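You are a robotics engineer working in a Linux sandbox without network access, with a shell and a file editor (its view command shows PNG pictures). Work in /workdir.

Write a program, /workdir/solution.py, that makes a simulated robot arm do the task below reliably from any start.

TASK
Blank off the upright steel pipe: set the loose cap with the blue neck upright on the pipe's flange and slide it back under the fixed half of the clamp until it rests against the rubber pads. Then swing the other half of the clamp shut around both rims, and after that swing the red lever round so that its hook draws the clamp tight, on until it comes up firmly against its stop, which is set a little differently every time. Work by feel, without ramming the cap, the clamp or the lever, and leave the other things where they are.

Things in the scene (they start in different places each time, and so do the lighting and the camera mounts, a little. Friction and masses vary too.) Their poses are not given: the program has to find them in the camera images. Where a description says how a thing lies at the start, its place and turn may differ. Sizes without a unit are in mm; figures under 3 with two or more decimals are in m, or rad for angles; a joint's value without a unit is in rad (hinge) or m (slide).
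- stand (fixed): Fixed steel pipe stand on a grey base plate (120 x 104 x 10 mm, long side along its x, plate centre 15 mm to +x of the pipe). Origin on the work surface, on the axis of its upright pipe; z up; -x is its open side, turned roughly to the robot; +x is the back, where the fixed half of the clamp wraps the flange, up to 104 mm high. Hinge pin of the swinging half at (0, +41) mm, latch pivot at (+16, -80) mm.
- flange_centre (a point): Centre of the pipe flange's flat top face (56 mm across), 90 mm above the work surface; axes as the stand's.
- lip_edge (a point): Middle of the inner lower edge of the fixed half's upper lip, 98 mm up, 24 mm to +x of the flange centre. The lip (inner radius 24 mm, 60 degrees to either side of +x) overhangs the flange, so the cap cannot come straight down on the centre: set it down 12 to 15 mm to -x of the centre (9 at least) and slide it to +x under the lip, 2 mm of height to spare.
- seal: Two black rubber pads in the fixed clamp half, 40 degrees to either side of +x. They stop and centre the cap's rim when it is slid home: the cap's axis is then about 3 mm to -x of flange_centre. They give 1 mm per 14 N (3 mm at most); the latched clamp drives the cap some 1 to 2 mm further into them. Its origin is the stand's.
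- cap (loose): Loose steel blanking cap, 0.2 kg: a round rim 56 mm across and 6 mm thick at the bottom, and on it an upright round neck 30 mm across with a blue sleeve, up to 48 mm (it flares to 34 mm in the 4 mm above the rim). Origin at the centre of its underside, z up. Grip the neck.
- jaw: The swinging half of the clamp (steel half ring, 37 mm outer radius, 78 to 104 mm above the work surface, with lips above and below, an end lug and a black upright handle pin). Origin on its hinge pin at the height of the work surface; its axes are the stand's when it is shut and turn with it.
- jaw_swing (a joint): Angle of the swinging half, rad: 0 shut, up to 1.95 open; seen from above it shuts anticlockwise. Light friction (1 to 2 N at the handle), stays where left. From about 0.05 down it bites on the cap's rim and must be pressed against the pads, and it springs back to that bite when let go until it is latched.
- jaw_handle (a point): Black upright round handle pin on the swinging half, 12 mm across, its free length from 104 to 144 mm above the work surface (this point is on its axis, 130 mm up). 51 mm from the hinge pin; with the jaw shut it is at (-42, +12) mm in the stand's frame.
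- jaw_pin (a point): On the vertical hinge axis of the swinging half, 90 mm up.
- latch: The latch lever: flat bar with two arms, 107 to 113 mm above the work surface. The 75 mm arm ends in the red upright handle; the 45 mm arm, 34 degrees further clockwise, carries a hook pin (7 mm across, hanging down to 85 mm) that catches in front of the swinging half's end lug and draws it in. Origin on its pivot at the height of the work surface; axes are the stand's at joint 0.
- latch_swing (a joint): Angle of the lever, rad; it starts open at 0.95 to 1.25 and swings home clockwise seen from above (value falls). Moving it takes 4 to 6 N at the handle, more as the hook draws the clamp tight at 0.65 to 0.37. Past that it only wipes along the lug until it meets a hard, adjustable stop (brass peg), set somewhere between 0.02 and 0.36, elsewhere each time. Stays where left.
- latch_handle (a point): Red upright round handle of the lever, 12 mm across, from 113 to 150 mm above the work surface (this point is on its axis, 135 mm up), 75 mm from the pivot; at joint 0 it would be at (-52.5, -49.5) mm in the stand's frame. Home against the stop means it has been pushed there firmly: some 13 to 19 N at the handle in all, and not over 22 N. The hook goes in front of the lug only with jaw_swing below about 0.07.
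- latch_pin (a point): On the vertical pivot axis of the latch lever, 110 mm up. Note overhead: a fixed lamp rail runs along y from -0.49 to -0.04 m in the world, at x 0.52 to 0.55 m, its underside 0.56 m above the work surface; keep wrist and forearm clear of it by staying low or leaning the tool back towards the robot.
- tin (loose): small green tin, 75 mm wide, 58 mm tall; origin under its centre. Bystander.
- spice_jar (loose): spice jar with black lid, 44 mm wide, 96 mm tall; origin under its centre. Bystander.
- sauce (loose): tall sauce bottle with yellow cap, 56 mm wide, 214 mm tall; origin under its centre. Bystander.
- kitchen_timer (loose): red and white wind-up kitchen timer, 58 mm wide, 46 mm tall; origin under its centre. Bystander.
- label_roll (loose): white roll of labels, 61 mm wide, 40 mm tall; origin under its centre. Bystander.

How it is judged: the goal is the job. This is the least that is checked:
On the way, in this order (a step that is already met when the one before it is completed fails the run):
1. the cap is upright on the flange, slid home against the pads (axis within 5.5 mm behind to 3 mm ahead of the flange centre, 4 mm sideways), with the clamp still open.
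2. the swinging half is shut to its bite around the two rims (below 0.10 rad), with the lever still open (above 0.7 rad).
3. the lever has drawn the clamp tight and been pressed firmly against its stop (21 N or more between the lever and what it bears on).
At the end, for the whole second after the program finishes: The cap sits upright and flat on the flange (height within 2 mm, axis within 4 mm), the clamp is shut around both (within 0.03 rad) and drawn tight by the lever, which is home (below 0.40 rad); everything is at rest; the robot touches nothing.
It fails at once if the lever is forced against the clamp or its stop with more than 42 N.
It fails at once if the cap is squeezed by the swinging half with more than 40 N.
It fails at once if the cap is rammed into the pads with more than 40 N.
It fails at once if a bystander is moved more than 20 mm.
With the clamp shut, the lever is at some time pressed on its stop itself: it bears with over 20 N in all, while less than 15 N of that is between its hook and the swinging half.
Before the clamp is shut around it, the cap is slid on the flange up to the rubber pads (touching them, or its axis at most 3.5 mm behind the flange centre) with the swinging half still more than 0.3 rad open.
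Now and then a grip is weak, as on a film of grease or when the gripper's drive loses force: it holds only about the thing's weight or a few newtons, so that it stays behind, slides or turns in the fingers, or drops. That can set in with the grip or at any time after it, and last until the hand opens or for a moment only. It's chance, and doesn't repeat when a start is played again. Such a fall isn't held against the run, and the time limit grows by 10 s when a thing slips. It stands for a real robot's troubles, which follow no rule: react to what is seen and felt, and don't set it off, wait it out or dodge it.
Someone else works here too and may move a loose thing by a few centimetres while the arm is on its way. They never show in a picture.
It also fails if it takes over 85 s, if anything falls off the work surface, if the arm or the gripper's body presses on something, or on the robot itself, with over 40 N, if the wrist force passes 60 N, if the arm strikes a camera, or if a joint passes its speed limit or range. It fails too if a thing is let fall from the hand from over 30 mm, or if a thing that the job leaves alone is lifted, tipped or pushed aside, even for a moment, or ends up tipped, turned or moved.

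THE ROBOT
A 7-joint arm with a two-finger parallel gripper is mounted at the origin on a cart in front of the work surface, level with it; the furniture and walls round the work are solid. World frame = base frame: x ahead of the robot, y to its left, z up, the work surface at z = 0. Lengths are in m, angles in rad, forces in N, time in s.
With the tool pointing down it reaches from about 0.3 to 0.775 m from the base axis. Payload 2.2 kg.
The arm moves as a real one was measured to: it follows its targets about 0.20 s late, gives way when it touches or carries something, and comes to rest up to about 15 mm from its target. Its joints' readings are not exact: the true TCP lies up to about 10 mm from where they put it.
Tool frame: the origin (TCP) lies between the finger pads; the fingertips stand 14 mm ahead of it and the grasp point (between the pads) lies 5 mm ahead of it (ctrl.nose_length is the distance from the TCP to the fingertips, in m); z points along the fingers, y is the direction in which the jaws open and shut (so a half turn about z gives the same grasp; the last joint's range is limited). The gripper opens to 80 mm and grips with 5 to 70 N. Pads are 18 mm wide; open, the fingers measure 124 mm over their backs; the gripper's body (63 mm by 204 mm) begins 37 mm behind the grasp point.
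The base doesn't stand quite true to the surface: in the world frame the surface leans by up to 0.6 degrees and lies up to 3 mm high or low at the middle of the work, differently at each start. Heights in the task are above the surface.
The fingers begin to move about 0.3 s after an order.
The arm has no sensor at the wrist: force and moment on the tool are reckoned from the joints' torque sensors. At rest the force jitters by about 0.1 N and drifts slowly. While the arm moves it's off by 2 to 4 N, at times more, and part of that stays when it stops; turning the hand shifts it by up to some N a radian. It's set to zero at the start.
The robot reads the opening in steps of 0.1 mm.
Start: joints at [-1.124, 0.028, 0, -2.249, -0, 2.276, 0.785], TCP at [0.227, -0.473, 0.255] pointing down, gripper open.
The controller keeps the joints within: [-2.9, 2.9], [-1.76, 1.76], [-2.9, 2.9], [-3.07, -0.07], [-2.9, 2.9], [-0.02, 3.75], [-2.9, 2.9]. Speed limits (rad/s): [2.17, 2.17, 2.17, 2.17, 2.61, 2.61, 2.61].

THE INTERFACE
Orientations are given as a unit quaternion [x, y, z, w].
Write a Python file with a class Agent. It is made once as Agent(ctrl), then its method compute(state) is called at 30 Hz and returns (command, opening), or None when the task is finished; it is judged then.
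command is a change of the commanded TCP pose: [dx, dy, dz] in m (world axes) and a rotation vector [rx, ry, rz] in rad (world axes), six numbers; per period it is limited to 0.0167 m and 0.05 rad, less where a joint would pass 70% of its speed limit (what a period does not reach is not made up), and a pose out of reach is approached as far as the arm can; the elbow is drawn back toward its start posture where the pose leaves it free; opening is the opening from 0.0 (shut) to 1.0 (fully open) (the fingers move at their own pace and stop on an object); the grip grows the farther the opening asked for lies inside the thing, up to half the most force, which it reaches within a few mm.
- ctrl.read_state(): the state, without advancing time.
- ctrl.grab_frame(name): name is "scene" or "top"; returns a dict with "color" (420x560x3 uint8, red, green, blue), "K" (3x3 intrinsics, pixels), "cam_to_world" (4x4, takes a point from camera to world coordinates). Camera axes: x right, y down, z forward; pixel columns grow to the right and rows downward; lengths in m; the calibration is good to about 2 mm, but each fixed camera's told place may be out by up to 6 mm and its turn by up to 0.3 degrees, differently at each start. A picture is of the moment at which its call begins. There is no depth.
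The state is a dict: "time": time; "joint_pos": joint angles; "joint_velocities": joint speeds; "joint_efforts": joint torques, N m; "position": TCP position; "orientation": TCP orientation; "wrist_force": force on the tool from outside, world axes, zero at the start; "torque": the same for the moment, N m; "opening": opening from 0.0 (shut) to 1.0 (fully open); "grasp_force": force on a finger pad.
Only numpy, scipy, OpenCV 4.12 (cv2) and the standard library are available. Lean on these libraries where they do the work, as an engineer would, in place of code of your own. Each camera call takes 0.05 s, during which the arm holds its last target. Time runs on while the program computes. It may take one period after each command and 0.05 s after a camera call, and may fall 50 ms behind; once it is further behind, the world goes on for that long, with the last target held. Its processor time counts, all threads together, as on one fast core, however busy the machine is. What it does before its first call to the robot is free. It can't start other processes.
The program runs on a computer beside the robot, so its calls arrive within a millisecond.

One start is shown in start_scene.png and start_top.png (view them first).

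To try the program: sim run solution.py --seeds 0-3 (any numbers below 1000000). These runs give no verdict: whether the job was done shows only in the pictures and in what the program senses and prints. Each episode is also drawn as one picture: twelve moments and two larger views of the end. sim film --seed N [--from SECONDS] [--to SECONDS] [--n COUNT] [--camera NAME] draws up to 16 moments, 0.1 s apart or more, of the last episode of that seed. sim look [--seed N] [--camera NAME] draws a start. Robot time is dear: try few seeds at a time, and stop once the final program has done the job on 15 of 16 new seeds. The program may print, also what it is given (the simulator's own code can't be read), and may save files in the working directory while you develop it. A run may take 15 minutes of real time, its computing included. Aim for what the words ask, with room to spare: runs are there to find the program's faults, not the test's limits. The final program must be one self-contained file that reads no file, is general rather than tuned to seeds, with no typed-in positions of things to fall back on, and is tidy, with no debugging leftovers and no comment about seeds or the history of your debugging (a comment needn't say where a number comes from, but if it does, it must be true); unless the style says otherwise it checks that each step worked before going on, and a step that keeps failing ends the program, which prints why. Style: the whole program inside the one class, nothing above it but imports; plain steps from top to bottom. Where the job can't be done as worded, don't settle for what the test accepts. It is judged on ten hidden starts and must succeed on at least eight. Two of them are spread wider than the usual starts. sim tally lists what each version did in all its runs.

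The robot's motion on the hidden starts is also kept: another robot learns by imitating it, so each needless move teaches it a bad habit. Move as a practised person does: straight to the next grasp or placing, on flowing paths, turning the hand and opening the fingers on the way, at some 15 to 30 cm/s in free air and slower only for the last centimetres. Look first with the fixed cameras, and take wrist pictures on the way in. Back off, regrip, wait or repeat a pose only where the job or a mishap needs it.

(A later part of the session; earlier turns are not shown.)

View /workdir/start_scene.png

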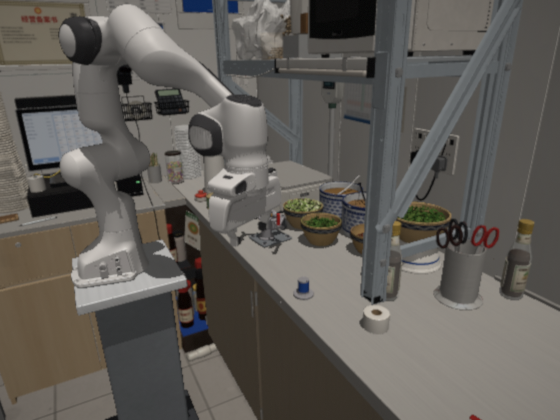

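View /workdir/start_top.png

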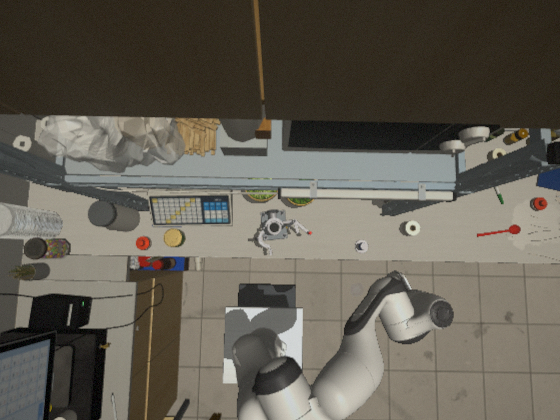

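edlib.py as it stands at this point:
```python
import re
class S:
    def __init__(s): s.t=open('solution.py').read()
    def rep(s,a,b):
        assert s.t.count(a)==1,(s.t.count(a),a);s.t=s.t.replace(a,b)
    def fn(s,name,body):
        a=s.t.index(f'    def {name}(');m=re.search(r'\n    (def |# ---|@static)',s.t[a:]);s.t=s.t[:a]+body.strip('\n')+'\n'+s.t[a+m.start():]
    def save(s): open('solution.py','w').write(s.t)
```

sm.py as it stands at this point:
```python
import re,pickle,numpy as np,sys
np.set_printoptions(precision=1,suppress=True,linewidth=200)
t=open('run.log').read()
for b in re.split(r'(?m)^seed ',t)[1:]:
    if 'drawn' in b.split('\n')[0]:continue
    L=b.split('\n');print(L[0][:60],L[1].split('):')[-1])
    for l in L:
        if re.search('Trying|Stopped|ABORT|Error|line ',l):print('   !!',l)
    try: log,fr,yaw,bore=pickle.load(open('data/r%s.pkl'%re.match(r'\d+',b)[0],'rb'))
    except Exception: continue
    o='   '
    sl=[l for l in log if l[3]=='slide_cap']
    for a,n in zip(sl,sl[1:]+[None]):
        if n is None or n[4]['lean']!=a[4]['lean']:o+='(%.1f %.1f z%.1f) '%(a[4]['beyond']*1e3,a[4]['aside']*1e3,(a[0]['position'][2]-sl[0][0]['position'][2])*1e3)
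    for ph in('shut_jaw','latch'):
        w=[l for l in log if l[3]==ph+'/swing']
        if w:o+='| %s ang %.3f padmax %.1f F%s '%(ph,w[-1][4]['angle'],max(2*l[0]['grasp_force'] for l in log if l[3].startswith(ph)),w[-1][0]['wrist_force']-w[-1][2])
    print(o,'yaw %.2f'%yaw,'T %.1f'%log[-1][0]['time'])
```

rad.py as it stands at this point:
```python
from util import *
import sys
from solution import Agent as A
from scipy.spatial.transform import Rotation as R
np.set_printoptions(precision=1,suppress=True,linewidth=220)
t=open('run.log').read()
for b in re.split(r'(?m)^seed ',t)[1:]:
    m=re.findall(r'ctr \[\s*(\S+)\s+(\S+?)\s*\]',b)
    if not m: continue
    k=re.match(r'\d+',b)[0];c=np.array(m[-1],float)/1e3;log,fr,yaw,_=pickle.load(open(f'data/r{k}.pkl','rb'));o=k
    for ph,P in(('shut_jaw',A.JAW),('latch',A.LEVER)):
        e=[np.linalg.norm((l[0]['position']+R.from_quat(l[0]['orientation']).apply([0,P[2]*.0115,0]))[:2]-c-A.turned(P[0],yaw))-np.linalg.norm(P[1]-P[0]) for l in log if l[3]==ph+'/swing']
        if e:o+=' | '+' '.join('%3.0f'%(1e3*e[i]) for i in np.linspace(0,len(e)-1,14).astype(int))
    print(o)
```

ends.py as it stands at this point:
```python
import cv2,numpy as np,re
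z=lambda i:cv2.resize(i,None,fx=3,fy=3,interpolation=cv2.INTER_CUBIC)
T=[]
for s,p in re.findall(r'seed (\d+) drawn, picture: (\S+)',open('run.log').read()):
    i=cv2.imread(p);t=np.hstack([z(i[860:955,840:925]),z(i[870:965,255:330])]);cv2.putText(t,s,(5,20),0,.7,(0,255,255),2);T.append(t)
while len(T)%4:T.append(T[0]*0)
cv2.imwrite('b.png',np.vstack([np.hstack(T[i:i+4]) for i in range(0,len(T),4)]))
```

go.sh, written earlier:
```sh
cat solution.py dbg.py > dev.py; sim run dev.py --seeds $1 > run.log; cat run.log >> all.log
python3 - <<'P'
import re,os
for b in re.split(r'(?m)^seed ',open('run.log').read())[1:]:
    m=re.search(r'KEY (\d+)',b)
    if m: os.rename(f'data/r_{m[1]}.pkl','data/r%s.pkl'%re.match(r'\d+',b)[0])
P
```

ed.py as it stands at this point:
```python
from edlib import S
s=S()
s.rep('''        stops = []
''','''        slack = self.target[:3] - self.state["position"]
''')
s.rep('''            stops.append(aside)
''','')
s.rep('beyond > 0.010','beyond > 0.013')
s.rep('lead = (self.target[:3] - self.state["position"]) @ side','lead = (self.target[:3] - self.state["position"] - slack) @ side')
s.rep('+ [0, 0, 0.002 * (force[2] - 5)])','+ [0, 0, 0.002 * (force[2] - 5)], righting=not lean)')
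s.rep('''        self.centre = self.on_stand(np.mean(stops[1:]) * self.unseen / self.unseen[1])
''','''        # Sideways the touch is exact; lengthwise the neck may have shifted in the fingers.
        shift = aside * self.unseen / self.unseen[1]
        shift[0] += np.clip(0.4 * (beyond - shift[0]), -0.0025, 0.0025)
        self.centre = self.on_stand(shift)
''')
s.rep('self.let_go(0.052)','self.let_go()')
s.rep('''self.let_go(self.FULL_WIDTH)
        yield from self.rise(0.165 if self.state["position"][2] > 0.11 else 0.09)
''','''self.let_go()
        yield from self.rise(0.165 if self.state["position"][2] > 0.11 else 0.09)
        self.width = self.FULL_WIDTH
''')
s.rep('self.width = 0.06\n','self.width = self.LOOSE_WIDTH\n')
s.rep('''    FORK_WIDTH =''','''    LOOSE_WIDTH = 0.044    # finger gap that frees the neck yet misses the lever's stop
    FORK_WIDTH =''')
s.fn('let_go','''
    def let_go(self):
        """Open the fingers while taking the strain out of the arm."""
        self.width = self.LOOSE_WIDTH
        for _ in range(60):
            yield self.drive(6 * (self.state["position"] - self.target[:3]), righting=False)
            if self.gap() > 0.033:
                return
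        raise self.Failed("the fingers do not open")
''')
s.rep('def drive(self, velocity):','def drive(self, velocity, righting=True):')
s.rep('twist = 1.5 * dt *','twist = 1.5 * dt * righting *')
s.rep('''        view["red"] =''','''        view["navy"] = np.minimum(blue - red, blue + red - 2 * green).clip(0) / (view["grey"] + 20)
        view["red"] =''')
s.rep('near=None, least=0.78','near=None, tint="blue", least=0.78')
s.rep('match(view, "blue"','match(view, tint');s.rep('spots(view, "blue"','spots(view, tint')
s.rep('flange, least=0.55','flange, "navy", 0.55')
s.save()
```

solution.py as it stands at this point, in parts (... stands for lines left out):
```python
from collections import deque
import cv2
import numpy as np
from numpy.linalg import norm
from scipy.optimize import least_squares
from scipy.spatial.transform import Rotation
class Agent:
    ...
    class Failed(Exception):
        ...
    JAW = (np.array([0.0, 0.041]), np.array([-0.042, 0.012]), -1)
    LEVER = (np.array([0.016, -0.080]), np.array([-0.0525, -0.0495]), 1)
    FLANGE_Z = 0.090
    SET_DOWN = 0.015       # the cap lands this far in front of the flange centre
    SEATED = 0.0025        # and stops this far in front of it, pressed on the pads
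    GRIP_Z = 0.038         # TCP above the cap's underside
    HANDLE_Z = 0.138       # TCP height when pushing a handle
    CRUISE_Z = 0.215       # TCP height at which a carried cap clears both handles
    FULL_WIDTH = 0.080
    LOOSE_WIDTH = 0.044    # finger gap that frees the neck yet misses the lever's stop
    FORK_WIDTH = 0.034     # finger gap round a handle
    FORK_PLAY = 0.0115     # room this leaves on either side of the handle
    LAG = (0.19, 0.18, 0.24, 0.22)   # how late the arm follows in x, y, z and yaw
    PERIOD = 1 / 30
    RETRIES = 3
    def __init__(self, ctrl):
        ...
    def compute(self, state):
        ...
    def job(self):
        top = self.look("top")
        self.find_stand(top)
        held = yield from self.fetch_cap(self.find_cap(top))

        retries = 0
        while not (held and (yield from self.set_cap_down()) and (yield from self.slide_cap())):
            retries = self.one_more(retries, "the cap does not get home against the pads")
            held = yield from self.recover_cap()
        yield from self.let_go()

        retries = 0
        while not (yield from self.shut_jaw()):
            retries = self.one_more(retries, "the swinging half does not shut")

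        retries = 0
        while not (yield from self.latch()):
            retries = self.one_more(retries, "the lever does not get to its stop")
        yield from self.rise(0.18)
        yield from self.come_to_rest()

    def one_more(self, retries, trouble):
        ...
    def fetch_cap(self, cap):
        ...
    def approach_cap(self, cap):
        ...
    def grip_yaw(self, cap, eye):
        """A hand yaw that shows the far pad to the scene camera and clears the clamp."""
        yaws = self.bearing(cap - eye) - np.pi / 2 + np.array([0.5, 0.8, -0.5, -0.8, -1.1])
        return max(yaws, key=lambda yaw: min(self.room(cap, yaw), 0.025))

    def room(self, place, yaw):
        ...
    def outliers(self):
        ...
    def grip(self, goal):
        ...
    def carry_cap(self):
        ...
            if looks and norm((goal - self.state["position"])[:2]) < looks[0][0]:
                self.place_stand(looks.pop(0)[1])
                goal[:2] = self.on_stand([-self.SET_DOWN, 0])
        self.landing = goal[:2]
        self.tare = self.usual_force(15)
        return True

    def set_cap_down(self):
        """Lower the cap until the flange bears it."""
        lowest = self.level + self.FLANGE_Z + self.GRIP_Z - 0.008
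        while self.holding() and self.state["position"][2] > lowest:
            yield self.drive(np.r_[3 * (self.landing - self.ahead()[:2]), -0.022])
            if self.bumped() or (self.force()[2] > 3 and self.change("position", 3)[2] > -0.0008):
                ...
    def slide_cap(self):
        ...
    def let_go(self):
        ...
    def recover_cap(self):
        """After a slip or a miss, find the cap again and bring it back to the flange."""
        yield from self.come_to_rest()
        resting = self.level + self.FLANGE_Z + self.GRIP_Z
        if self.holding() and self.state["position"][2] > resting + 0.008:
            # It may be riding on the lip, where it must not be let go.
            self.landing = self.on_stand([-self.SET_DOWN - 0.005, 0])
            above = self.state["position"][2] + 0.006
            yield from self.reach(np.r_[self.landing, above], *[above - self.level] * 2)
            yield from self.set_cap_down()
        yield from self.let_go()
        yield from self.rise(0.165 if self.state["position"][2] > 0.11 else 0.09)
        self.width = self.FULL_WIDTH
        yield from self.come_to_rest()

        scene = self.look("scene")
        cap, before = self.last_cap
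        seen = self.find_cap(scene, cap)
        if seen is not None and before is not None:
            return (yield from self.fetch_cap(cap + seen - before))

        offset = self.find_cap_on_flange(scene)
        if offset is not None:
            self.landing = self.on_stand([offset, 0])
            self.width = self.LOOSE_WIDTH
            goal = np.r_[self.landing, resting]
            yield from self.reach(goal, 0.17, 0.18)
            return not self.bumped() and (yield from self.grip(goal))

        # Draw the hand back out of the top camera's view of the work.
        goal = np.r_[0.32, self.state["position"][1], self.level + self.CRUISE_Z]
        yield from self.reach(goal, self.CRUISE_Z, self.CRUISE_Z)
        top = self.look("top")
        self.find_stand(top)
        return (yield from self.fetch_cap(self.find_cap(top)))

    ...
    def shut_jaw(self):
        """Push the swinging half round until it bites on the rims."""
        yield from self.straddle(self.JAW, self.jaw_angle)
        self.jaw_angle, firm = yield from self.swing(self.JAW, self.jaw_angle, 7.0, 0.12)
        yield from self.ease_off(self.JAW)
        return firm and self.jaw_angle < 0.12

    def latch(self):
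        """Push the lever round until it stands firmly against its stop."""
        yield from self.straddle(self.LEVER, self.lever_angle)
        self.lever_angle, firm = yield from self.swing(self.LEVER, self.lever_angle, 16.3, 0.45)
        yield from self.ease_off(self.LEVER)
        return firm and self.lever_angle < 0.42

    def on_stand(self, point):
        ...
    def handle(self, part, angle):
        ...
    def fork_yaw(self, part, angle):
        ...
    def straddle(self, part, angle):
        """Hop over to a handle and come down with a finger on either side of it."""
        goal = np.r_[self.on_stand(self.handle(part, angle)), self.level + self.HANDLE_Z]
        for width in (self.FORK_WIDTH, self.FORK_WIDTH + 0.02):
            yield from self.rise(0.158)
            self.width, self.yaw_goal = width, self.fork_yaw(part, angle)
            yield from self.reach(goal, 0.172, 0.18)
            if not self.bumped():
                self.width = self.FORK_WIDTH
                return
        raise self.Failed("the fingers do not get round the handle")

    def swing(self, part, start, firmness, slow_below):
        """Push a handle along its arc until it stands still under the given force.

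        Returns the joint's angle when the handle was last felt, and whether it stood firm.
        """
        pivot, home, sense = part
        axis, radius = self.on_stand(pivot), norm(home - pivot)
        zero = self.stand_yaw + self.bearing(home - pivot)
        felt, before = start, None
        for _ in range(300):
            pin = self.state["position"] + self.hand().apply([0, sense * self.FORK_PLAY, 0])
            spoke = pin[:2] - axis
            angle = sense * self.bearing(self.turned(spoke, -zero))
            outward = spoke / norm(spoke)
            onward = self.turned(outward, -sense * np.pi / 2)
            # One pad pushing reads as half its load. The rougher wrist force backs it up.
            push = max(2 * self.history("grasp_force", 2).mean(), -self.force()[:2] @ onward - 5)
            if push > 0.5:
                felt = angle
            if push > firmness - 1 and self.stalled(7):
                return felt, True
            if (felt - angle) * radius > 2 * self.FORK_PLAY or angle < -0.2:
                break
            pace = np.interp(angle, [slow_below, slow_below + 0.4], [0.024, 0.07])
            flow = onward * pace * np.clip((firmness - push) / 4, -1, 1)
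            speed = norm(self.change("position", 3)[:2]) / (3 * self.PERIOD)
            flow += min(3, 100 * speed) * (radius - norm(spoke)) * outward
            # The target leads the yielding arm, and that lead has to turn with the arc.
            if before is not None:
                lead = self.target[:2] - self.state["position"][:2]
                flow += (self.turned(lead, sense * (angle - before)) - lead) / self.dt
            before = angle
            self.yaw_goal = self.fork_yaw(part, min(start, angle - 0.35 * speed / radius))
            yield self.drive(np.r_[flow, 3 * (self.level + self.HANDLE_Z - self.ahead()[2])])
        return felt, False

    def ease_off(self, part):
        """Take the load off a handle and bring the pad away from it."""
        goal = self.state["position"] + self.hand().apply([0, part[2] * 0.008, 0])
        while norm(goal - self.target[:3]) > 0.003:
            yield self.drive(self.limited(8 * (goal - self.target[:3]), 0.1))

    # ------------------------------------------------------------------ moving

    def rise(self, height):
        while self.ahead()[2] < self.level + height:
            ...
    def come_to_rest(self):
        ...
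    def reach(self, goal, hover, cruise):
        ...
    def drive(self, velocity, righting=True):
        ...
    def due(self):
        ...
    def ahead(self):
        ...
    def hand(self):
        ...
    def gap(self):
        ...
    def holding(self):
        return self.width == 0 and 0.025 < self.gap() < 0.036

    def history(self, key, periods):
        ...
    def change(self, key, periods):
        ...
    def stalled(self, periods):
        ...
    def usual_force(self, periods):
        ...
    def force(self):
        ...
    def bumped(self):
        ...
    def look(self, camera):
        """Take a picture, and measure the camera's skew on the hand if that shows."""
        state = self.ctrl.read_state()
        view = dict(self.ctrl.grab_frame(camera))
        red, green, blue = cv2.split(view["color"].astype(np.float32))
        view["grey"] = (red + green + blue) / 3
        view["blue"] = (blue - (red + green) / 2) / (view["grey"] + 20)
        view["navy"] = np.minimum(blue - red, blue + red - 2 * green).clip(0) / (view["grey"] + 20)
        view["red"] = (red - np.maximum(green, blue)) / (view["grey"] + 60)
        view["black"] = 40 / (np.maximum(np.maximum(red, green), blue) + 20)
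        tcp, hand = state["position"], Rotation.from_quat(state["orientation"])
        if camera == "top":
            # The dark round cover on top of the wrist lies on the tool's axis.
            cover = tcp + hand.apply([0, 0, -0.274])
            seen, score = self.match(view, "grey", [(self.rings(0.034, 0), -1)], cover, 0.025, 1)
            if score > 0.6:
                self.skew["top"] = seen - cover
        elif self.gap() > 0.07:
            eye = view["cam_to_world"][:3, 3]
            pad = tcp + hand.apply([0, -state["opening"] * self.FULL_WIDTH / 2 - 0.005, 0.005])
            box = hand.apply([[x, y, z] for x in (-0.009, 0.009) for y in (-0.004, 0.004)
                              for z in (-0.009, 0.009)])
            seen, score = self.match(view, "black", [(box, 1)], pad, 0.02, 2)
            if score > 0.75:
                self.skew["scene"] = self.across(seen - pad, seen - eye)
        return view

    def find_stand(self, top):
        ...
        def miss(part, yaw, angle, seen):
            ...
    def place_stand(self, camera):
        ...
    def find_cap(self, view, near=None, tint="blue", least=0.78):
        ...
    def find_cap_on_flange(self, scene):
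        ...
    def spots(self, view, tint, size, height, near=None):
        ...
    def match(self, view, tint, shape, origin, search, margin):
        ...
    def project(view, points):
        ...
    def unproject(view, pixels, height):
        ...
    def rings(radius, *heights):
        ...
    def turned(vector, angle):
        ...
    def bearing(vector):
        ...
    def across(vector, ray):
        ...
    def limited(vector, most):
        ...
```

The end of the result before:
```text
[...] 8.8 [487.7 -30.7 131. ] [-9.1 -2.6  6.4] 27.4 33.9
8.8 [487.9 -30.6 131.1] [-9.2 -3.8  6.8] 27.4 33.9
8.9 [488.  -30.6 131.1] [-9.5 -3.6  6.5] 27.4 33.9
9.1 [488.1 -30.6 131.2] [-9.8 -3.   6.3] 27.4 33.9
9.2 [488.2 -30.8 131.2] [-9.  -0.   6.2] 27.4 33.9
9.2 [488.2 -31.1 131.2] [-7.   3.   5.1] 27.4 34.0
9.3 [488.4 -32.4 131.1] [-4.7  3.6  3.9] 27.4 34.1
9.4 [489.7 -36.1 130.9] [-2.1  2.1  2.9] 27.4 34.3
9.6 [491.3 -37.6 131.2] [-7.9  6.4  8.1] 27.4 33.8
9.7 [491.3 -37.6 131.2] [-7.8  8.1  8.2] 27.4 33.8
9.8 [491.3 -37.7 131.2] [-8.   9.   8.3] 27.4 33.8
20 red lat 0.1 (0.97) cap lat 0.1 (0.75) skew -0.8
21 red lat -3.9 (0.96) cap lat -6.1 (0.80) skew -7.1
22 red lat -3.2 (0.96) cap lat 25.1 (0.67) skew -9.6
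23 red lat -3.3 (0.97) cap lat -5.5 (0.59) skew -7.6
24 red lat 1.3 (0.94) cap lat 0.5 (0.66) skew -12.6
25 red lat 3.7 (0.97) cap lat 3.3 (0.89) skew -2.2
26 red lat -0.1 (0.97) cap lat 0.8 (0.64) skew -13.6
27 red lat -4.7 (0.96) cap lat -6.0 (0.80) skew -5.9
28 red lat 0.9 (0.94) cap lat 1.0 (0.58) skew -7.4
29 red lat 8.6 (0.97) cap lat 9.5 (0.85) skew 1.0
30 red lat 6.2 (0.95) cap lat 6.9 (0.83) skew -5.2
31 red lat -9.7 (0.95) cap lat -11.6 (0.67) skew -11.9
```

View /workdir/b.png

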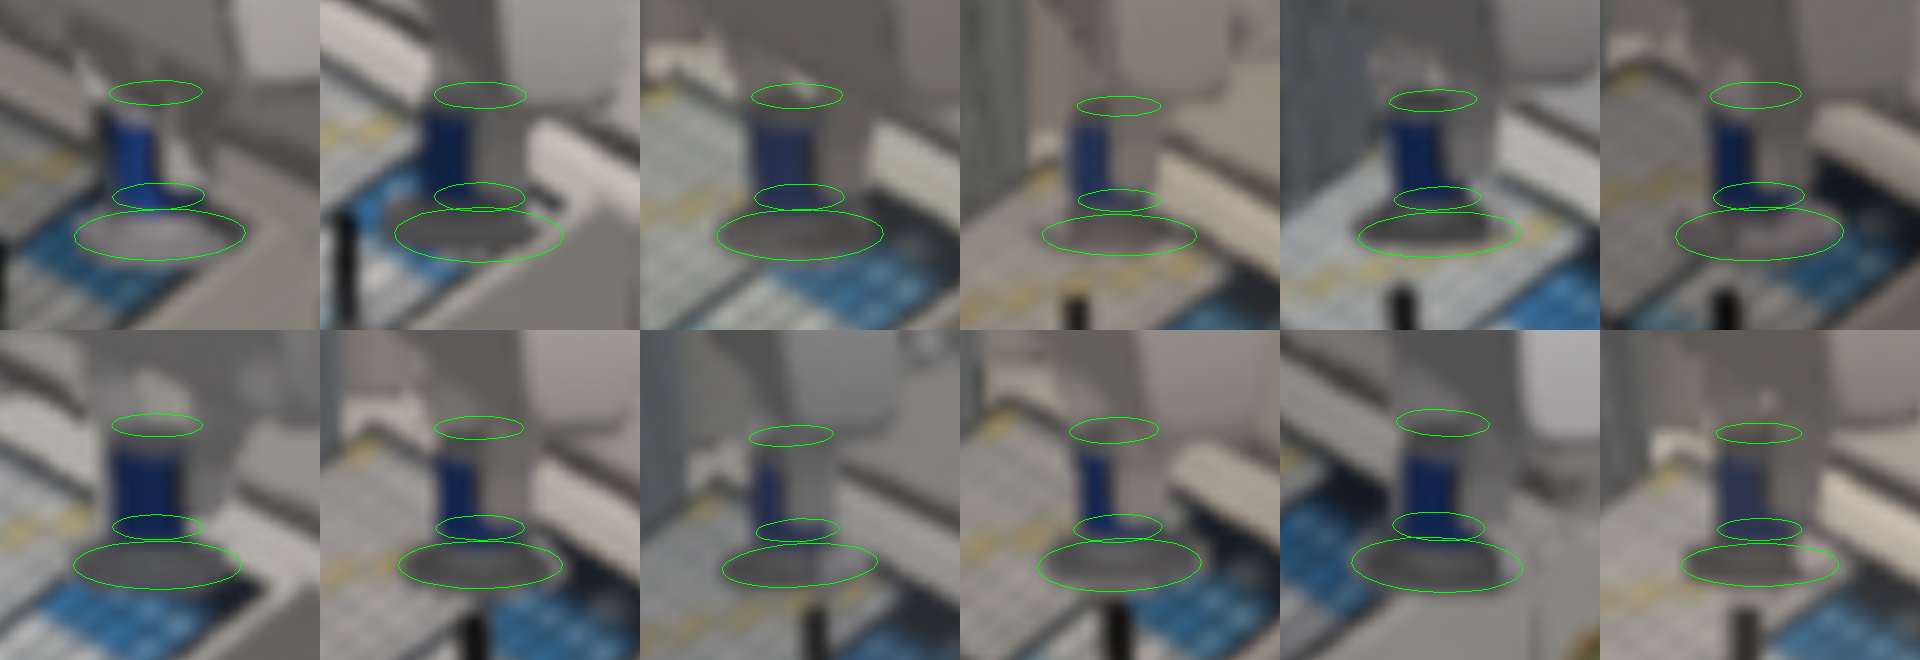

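```bash
cd /workdir; cat > ed.py <<'E'
from edlib import S
s=S()
s.fn('swing','''
    def swing(self, part, start, firmness, slow_below):
        """Push a handle along its arc until it stands still under the given force.

        Returns the joint's angle when the handle was last felt, and whether it stood firm.
        """
        pivot, home, sense = part
        axis, radius = self.on_stand(pivot), norm(home - pivot)
        zero = self.stand_yaw + self.bearing(home - pivot)
        felt, before = start, None
        drag = np.clip(self.target[0] - self.ahead()[0], -self.DRAG, self.DRAG)
        for _ in range(300):
            here = self.ahead()
            spoke = (here + self.hand().apply([0, sense * self.FORK_PLAY, 0]))[:2] - axis
            angle = sense * self.bearing(self.turned(spoke, -zero))
            outward = spoke / norm(spoke)
            onward = self.turned(outward, -sense * np.pi / 2)
            # One pad pushing reads as half its load. The rougher wrist force backs it up.
            push = max(2 * self.history("grasp_force", 2).mean(), -self.force()[:2] @ onward - 6)
            if push > 0.5:
                felt = angle
            if push > firmness - 1 and self.stalled(7):
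                return felt, True
            if (felt - angle) * radius > 0.035 or angle < -0.25:
                break
            pace = np.interp(angle, [slow_below, slow_below + 0.3], [0.022, radius])
            flow = onward * pace * np.clip((firmness - push) / 4, -1, 1)
            speed = norm(self.change("position", 3)[:2]) / (3 * self.PERIOD)
            flow += min(7, 300 * speed) * (radius - norm(spoke)) * outward
            # The target leads the yielding arm; that lead has to turn with the arc,
            # and to cross the joints' friction as soon as the arc turns back in x.
            if before is not None:
                lead = self.target[:2] - here[:2]
                flow += (self.turned(lead, sense * (angle - before)) - lead) / self.dt
            crossing = np.clip(12 * (self.DRAG * np.tanh(onward[0] / 0.1) - drag), -0.04, 0.04)
            flow[0] += crossing
            before, drag = angle, drag + crossing * self.dt
            self.yaw_goal = self.fork_yaw(part, min(start, angle - 0.2 * speed / radius))
            yield self.drive(np.r_[flow, 3 * (self.level + self.HANDLE_Z - here[2])])
        return felt, False
''')
s.rep('''    PERIOD =''','''    DRAG = 0.005           # how far friction holds it back in x
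    PERIOD =''')
s.rep('''            # The dark round cover on top of the wrist lies on the tool's axis.
            cover = tcp + hand.apply([0, 0, -0.274])
''','''            # The dark round cover on top of the wrist shows a little off the tool's axis.
            cover = tcp + hand.apply([0, 0, -0.274])
            cover[:2] += self.turned([0.005, -0.003], self.bearing(tcp))
''')
s.rep('self.jaw_angle < 0.12','self.jaw_angle < 0.16')
s.rep('self.lever_angle < 0.42','self.lever_angle < 0.43')
s.save()
E
python3 ed.py; sh go.sh 20,23,25,30; python3 sm.py; python3 rad.py
```

```text
20: ran (23.63 s, 0.08 s of it while the program computed)  {'wrist_N': 16.48, 'joint_speed': 0.57}; upsets: ['cap was moved 26 mm at 0.7 s']
   (0.9 -0.8 z0.1) (1.2 -0.3 z0.2) (1.7 -1.6 z0.3) | shut_jaw ang -0.032 padmax 6.6 F[-6.7  4.1  6. ] | latch ang 0.050 padmax 15.9 F[ -6.1 -13.4  -3.4]  yaw 0.01 T 22.2
23: ran (25.06 s, 0.09 s of it while the program computed)  {'wrist_N': 17.22, 'joint_speed': 0.55}; upsets: ['cap was moved 27 mm at 3.0 s']
   (0.1 0.3 z0.2) (0.9 0.5 z0.4) (6.2 -5.9 z0.8) | shut_jaw ang 0.029 padmax 6.3 F[ 0.   5.8 -5.1] | latch ang 0.071 padmax 15.8 F[-13.2 -12.3   2.7]  yaw -0.22 T 23.7
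25: ran (25.31 s, 0.09 s of it while the program computed)  {'wrist_N': 16.22, 'joint_speed': 0.58}
   (2.1 -0.5 z0.1) (2.4 -0.2 z0.1) (4.8 -4.2 z0.3) | shut_jaw ang 0.030 padmax 6.8 F[-7.1  5.4  3.1] | latch ang -0.007 padmax 15.9 F[ -8.2 -17.3  -4.6]  yaw -0.08 T 23.9
30: ran (22.37 s, 0.08 s of it while the program computed)  {'wrist_N': 18.43, 'joint_speed': 0.54}
   (1.5 -0.7 z0.2) (2.6 0.4 z0.3) (2.9 -0.6 z0.5) | shut_jaw ang 0.065 padmax 6.6 F[-6.5  4.   8. ] | latch ang 0.272 padmax 15.7 F[ -5.  -18.1  -7.9]  yaw 0.06 T 21.0
20 |   4   3   4   3   2   2   2   3   5   5   4   1  -0  -0 |   4   3   2   2   2   3   3   3   3   3   3   3   3   3
23 |   2   1   1   2   2   2   3   3   2   2   3   3   3   3 |   6   5   2   3   4   5   5   5   5   5   2   2   2   2
25 |   3   3   2   0   1   1   2   4   5   6   4   2   2   1 |   4   4   3   4   4   3   3   3   1   1   2   2   2   2
30 |   4   3   2   1   0   1   1   3   5   5   5   3   3   2 |   4   4   3   3   4   5   5   4   4   3   3   3   3   3
```

```bash
cd /workdir; cat > ed.py <<'E'
from edlib import S
s=S()
s.rep('''        goal = np.r_[self.on_stand(self.handle(part, angle)), self.level + self.HANDLE_Z]
''','''        # Starting a little inside the arc puts the pushing pad on it.
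        place = self.handle(part, angle)
        place += self.limited(part[0] - place, 0.003)
        goal = np.r_[self.on_stand(place), self.level + self.HANDLE_Z]
''')
s.rep('''            flow += min(7, 300 * speed) * (radius - norm(spoke)) * outward
''','''            steering = min(1, speed / 0.02)   # at a standstill it would only build up strain
            flow += 7 * steering * (radius - norm(spoke)) * outward
            climb = 3 * steering * (self.level + self.HANDLE_Z - here[2])
''')
s.rep('np.r_[flow, 3 * (self.level + self.HANDLE_Z - here[2])]','np.r_[flow, climb]')
s.rep('''        yield from self.come_to_rest()
        resting =''','''        resting =''')
s.rep('[2] + 0.006\n','[2] + 0.002\n')
s.rep('''        yield from self.rise(0.165 if self.state["position"][2] > 0.11 else 0.09)
        self.width = self.FULL_WIDTH
''','''        at_stand = norm(self.state["position"][:2] - self.centre) < 0.05
        self.width = self.LOOSE_WIDTH if at_stand else self.FULL_WIDTH
        yield from self.rise(0.15 if at_stand else 0.08)
''')
s.rep('''        cap, before = self.last_cap
        seen = self.find_cap(scene, cap)
        if seen is not None and before is not None:
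            return (yield from self.fetch_cap(cap + seen - before))

        offset = self.find_cap_on_flange(scene)
''','''        offset = self.find_cap_on_flange(scene) if at_stand else None
''')
s.rep('''            self.width = self.LOOSE_WIDTH
            goal =''','''            goal =''')
s.rep('self.reach(goal, 0.17, 0.18)','self.reach(goal, 0.162, 0.17)')
s.rep('''        # Draw the hand back''','''        self.width = self.FULL_WIDTH
        cap, before = self.last_cap
        seen = self.find_cap(scene, cap)
        if seen is not None and before is not None:
            return (yield from self.fetch_cap(cap + seen - before))

        # Draw the hand back''')
s.rep('''        self.width = self.LOOSE_WIDTH
        for _''','''        self.width = max(self.width, self.LOOSE_WIDTH)
        for _''')
s.rep('''            yield self.drive(6 * (self.state["position"] - self.target[:3]), righting=False)
''','''            strain = self.target[:3] - self.state["position"]
            yield self.drive(self.limited(-6 * strain, 0.08), righting=False)
''')
s.rep('0.025 < self.gap()','0.026 < self.gap()')
s.rep('''        return max(yaws, key=lambda yaw: min(self.room(cap, yaw), 0.025))
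''','''        best = max(yaws, key=lambda yaw: min(self.room(cap, yaw), 0.025))
        if self.room(cap, best) < 0.008:
            raise self.Failed("the cap stands too close to the clamp to be gripped")
        return best
''')
s.save()
E
python3 ed.py; cp dbg.py dbg0.py; cat >> dbg.py <<'E'

Logged=Agent
class Agent(Logged):
    t0=None
    def compute(s,st):
        r=super().compute(st)
        if r is None: return r
        mode={4095852:0,4207753:1,3928614:2,3964463:3,4195637:4,3859931:0,4037478:1,4038532:3}[int(abs(s.fr[0][2]['cam_to_world'][0,3])*1e7)];z=st['position'][2]
        trig=['carry' in s.ph and z>.055,'carry' in s.ph and z>.13,s.ph=='set_cap_down' and z<.148,s.ph=='slide_cap',s.log[-1][4].get('lean',0)>0][mode]
        if trig and s.t0 is None: s.t0=st['time'];print('Trying INJECT',mode,s.t0)
        if s.t0 and st['time']<s.t0+.3: r=(r[0],.48)
        return r
E
sh go.sh 0-7; cp dbg.py inj.py; cp dbg0.py dbg.py; python3 sm.py; python3 rad.py; python3 ends.py; grep -E "^seed.*ran|recover" run.log | cut -c1-100
```

View /workdir/b.png

```text
0: ran (18.89 s, 0.09 s of it while the program computed)  {'wrist_N': 12.64, 'joint_speed': 0.37}
   !!     Trying INJECT 0 6.325
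   !!     Trying again: the cap does not get home against the pads
   !!     Trying again: the cap does not get home against the pads
   !!     Trying again: the cap does not get home against the pads
   !!     Stopped: the cap does not get home against the pads
    yaw -0.27 T 17.5
1: ran (11.67 s, 0.21 s of it while the program computed)  {'wrist_N': 19.75, 'joint_speed': 0.38}
   !!     Trying INJECT 1 6.475
   !!     Trying again: the cap does not get home against the pads
   !!     Trying again: the cap does not get home against the pads
   !!     DEV ABORT force
    yaw 0.22 T 10.3
2: ran (12.71 s, 0.19 s of it while the program computed)  {'wrist_N': 4.73, 'joint_speed': 0.45}; upsets: ['cap was moved 19 mm at 3.7 s']
   !!     Trying INJECT 2 9.0333
   !!     Trying again: the cap does not get home against the pads
   !!     Stopped: no upright cap is to be seen
    yaw -0.22 T 11.1
3: ran (27.98 s, 0.1 s of it while the program computed)  {'wrist_N': 18.56, 'joint_speed': 0.56}; upsets: ['cap was moved 25 mm at 2.9 s']
   !!     Trying INJECT 3 10.2
   !!     Trying again: the cap does not get home against the pads
   (0.0 -0.5 z0.7) (1.4 1.6 z0.8) (1.7 0.7 z0.9) | shut_jaw ang -0.008 padmax 6.4 F[-8.7  4.8  4.3] | latch ang 0.232 padmax 15.7 F[ -0.5 -16.7 -10.2]  yaw 0.04 T 26.6
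4: ran (28.16 s, 0.12 s of it while the program computed)  {'wrist_N': 18.96, 'joint_speed': 0.57}
   !!     Trying INJECT 4 10.675
   !!     Trying again: the cap does not get home against the pads
   (-0.8 0.3 z0.1) (1.2 3.3 z0.2) (-4.4 -0.2 z-0.8) (-4.0 0.3 z-0.6) (-2.7 -1.7 z-0.5) | shut_jaw ang 0.017 padmax 6.5 F[-4.6  9.1  3.1] | latch ang 0.299 padmax 15.9 F[ -1.5 -16.7  -8.8]  yaw -0.23 T 26.8
5: ran (26.22 s, 0.14 s of it while the program computed)  {'wrist_N': 18.74, 'joint_speed': 0.57}
   !!     Trying INJECT 0 3.7917
   !!     Trying again: the cap does not get home against the pads
   (1.4 -0.0 z0.1) (3.0 2.3 z0.4) (3.2 1.5 z0.4) | shut_jaw ang -0.005 padmax 6.4 F[-7.3  5.1  6.9] | latch ang 0.263 padmax 15.8 F[ -0.5 -17.1  -7.3]  yaw -0.09 T 24.8
6: ran (7.72 s, 0.18 s of it while the program computed)  {'wrist_N': 3.15, 'joint_speed': 0.33}
   !!     Trying INJECT 1 4.3083
   !!     Trying again: the cap does not get home against the pads
   !!     Stopped: no upright cap is to be seen
    yaw -0.06 T 6.1
7: ran (27.37 s, 0.13 s of it while the program computed)  {'wrist_N': 19.62, 'joint_speed': 0.57}
   !!     Trying INJECT 3 9.2167
   !!     Trying again: the cap does not get home against the pads
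   (-4.7 0.1 z1.3) (-4.2 0.8 z1.7) (-0.1 -4.7 z1.7) | shut_jaw ang -0.017 padmax 6.6 F[-6.5  5.5  1.4] | latch ang 0.287 padmax 16.1 F[  1.4 -19.3 -10.2]  yaw -0.16 T 26.0
0
1
2
3 |   1   1  -0  -1  -0   0   2   4   6   7   5   2   1   1 |  -0   0   1   1   2   2   3   3   2   3   3   3   3   3
4 |  -1  -1   0   1   2   3   3   3   3   4   4   4   3   3 |   1   2   1   0   1   1   1   2   2   2   2   2   2   2
5 |   1   1   2   3   3   3   3   3   5   5   4   1  -0  -0 |   1   0  -0  -0  -0   1   1   1   1   1   1   1   1   1
6
7 |  -0   0   1   1   2   2   3   3   4   4   4   4   3   3 |   1   0   0  -0  -0   1   1   2   2   2   2   2   2   2
seed 0: ran (18.89 s, 0.09 s of it while the program computed)
    6.8 recover_cap/let_go [427.4 332.8 152.4] gap 36.5 g 0 F [-8.1  0.3 -3.3] trim [1.2 2.5 8.1] ct
    6.8 recover_cap/come_to_rest [428.  326.4 161. ] gap 37.5 g 0 F [-9.   0.3 -2.8] trim [1.2 2.5 8
    7.2 recover_cap/fetch_cap/approach_cap [425.2 250.1 221.6] gap 41.6 g 0 F [-5.8  0.1 -0.9] trim 
    8.7 recover_cap/fetch_cap/grip [444.1 242.7  59. ] gap 80.0 g 0 F [-9.8 -3.9 -0. ] trim [0.9 2.8
    10.7 recover_cap/let_go [445.9 244.5  48.1] gap 48.5 g 35 F [-10.4  -5.6  10.4] trim [0.9 2.8 8.
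    10.7 recover_cap/rise [445.9 244.5  48.1] gap 48.5 g 35 F [-10.2  -5.6  10.5] trim [0.9 2.8 8.2]
    11.0 recover_cap/come_to_rest [445.4 244.4  49.3] gap 48.5 g 34 F [-9.  -4.5 -1.9] trim [0.9 2.8
    11.4 recover_cap/fetch_cap/approach_cap [449.1 245.7  89.1] gap 78.5 g 0 F [-10.1  -3.3  -2.7] t
    12.5 recover_cap/fetch_cap/grip [440.7 244.2  61.6] gap 80.0 g 0 F [-10.7  -3.4  -1.4] trim [0.1
    14.5 recover_cap/let_go [441.4 244.3  48.3] gap 48.4 g 34 F [-10.7  -4.9   5.5] trim [0.1 3.1 8.
    14.5 recover_cap/rise [441.4 244.3  48.3] gap 48.4 g 34 F [-10.8  -4.9   5.6] trim [0.1 3.1 8.3]
    14.8 recover_cap/come_to_rest [442.  244.6  49.5] gap 48.2 g 34 F [-9.8 -4.1 -2.1] trim [0.1 3.1
    15.2 recover_cap/fetch_cap/approach_cap [449.6 248.1  89.9] gap 78.4 g 0 F [-10.7  -4.3  -1. ] t
    16.2 recover_cap/fetch_cap/grip [444.9 245.9  58.1] gap 80.0 g 0 F [-10.5  -3.2  -1.8] trim [0.2
    17.2 recover_cap/fetch_cap/carry_cap/rise [447.9 249.6  55.6] gap 29.7 g 29 F [-11.3  -4.    9.7
    17.4 recover_cap/fetch_cap/carry_cap [448.  249.7  55.7] gap 29.6 g 28 F [-11.2  -3.9   9.3] tri
seed 1: ran (11.67 s, 0.21 s of it while the program computed)
    6.9 recover_cap/let_go [453.9 173.2 205.9] gap 36.5 g 0 F [ 2.4  9.4 -0.9] trim [3.2 0.5 3.7] ct
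    6.9 recover_cap/come_to_rest [454.3 163.5 208. ] gap 37.5 g 0 F [2.8 9.1 0.2] trim [3.2 0.5 3.7]
    7.3 recover_cap/reach [455.9  87.2 215.7] gap 35.3 g 0 F [1.6 7.1 0.2] trim [3.2 0.5 3.7] ctr [4
    8.3 recover_cap/fetch_cap/approach_cap [323.5  85.5 222.6] gap 80.0 g 0 F [2.4 7.7 0.1] trim [3.
    10.3 recover_cap/let_go [493.2  69.7  98.2] gap 80.0 g 15 F [ 0.6  9.3 14.5] trim [-7.6  4.2  2.
seed 2: ran (12.71 s, 0.19 s of it while the program computed)
    9.5 recover_cap/let_go [463.1  -9.1 139.8] gap 36.5 g 0 F [-1.2 -0.1  2.2] trim [0.6 0.9 3.1] ct
    9.5 recover_cap/rise [463.3  -9.1 139.5] gap 37.4 g 0 F [-1.3 -0.3  2.5] trim [0.6 0.9 3.1] ctr 
    9.7 recover_cap/come_to_rest [463.6  -9.2 138. ] gap 38.3 g 0 F [-1.8 -0.2  3.1] trim [0.6 0.9 3
    10.0 recover_cap/reach [469.5  -9.2 154.6] gap 43.9 g 0 F [-0.7 -0.2 -0.9] trim [0.6 0.9 3.1] ct
seed 3: ran (27.98 s, 0.1 s of it while the program computed)
    10.6 recover_cap/let_go [463.2 -90.8 128. ] gap 36.5 g 0 F [-1.3 -0.7  1.3] trim [1.1 0.1 1.2] c
    10.7 recover_cap/rise [463.4 -90.6 127.3] gap 37.5 g 0 F [-1.  -1.   1.2] trim [1.1 0.1 1.2] ctr
    10.9 recover_cap/come_to_rest [467.9 -90.1 126.6] gap 32.3 g 0 F [-1.2 -1.   0.8] trim [1.1 0.1 
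    11.3 recover_cap/reach [476.7 -91.1 157. ] gap 43.9 g 0 F [ 0.1 -1.2 -1.4] trim [1.1 0.1 1.2] ct
    12.7 recover_cap/grip [459.6 -89.8 131.2] gap 44.0 g 0 F [0.6 0.2 0.3] trim [1.1 0.1 1.2] ctr [4
seed 4: ran (28.16 s, 0.12 s of it while the program computed)
    11.1 recover_cap/let_go [484.  -35.2 136. ] gap 36.5 g 2 F [-3.2 -0.2  2.3] trim [4.  1.1 5.9] c
    11.1 recover_cap/rise [485.  -34.3 135.8] gap 37.5 g 2 F [-4.1 -1.2  2.9] trim [4.  1.1 5.9] ctr
    11.3 recover_cap/come_to_rest [489.1 -32.7 134.6] gap 37.3 g 1 F [-3.8  0.1  1.9] trim [4.  1.1 
    11.7 recover_cap/reach [500.  -28.2 159.6] gap 43.9 g 0 F [ 1.6  1.6 -1.3] trim [4.  1.1 5.9] ct
    13.4 recover_cap/grip [468.1 -37.4 142.4] gap 44.0 g 0 F [-0.5  2.6  4.1] trim [4.  1.1 5.9] ctr
seed 5: ran (26.22 s, 0.14 s of it while the program computed)
    4.2 recover_cap/let_go [ 422.9 -378.3  147.4] gap 36.5 g 0 F [-2.2 -5.5 -2.5] trim [ 2.1 -0.5  1
    4.3 recover_cap/come_to_rest [ 425.  -371.4  155.8] gap 37.4 g 0 F [-1.9 -5.1 -1.8] trim [ 2.1 -
    4.7 recover_cap/fetch_cap/approach_cap [ 432.3 -290.9  212.9] gap 41.6 g 0 F [ 1.4 -4.   0.6] tr
    6.7 recover_cap/fetch_cap/grip [ 437.7 -395.6   51. ] gap 80.0 g 0 F [ 0.1 -4.9  0.8] trim [ 4.3
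    7.6 recover_cap/fetch_cap/carry_cap/rise [ 437.8 -396.9   41.2] gap 28.4 g 35 F [-2.1 -3.1  2.9]
    8.0 recover_cap/fetch_cap/carry_cap [ 440.9 -399.8   48.1] gap 28.4 g 35 F [-2.2 -2.7 -5.7] trim
seed 6: ran (7.72 s, 0.18 s of it while the program computed)
    4.7 recover_cap/let_go [ 464.9 -220.8  208.3] gap 36.5 g 0 F [-5.7 -2.4  0. ] trim [1.9 3.9 7.2]
    4.8 recover_cap/come_to_rest [ 464.7 -211.1  210.5] gap 37.5 g 0 F [-6.2 -2.7  0. ] trim [1.9 3.
    5.1 recover_cap/reach [ 458.6 -134.7  218.9] gap 35.3 g 0 F [-5.9 -1.2 -0.5] trim [1.9 3.9 7.2] 
seed 7: ran (27.37 s, 0.13 s of it while the program computed)
    9.7 recover_cap/let_go [460.7 -19.1 133.3] gap 36.5 g 0 F [-2.3  1.6  2.1] trim [-0.6  2.7  6.8]
    9.7 recover_cap/rise [461.6 -19.3 132.9] gap 37.5 g 0 F [-2.4  1.1  2.6] trim [-0.6  2.7  6.8] c
    9.9 recover_cap/come_to_rest [467.8 -20.5 132.1] gap 32.3 g 0 F [-1.8 -0.8  1.7] trim [-0.6  2.7
    10.3 recover_cap/reach [476.2 -20.4 162.3] gap 43.9 g 0 F [-0.5 -0.  -1.3] trim [-0.6  2.7  6.8]
    11.9 recover_cap/grip [448.7 -17.5 139.8] gap 44.0 g 0 F [ 0.6 -1.6  1.9] trim [-0.6  2.7  6.8]
```

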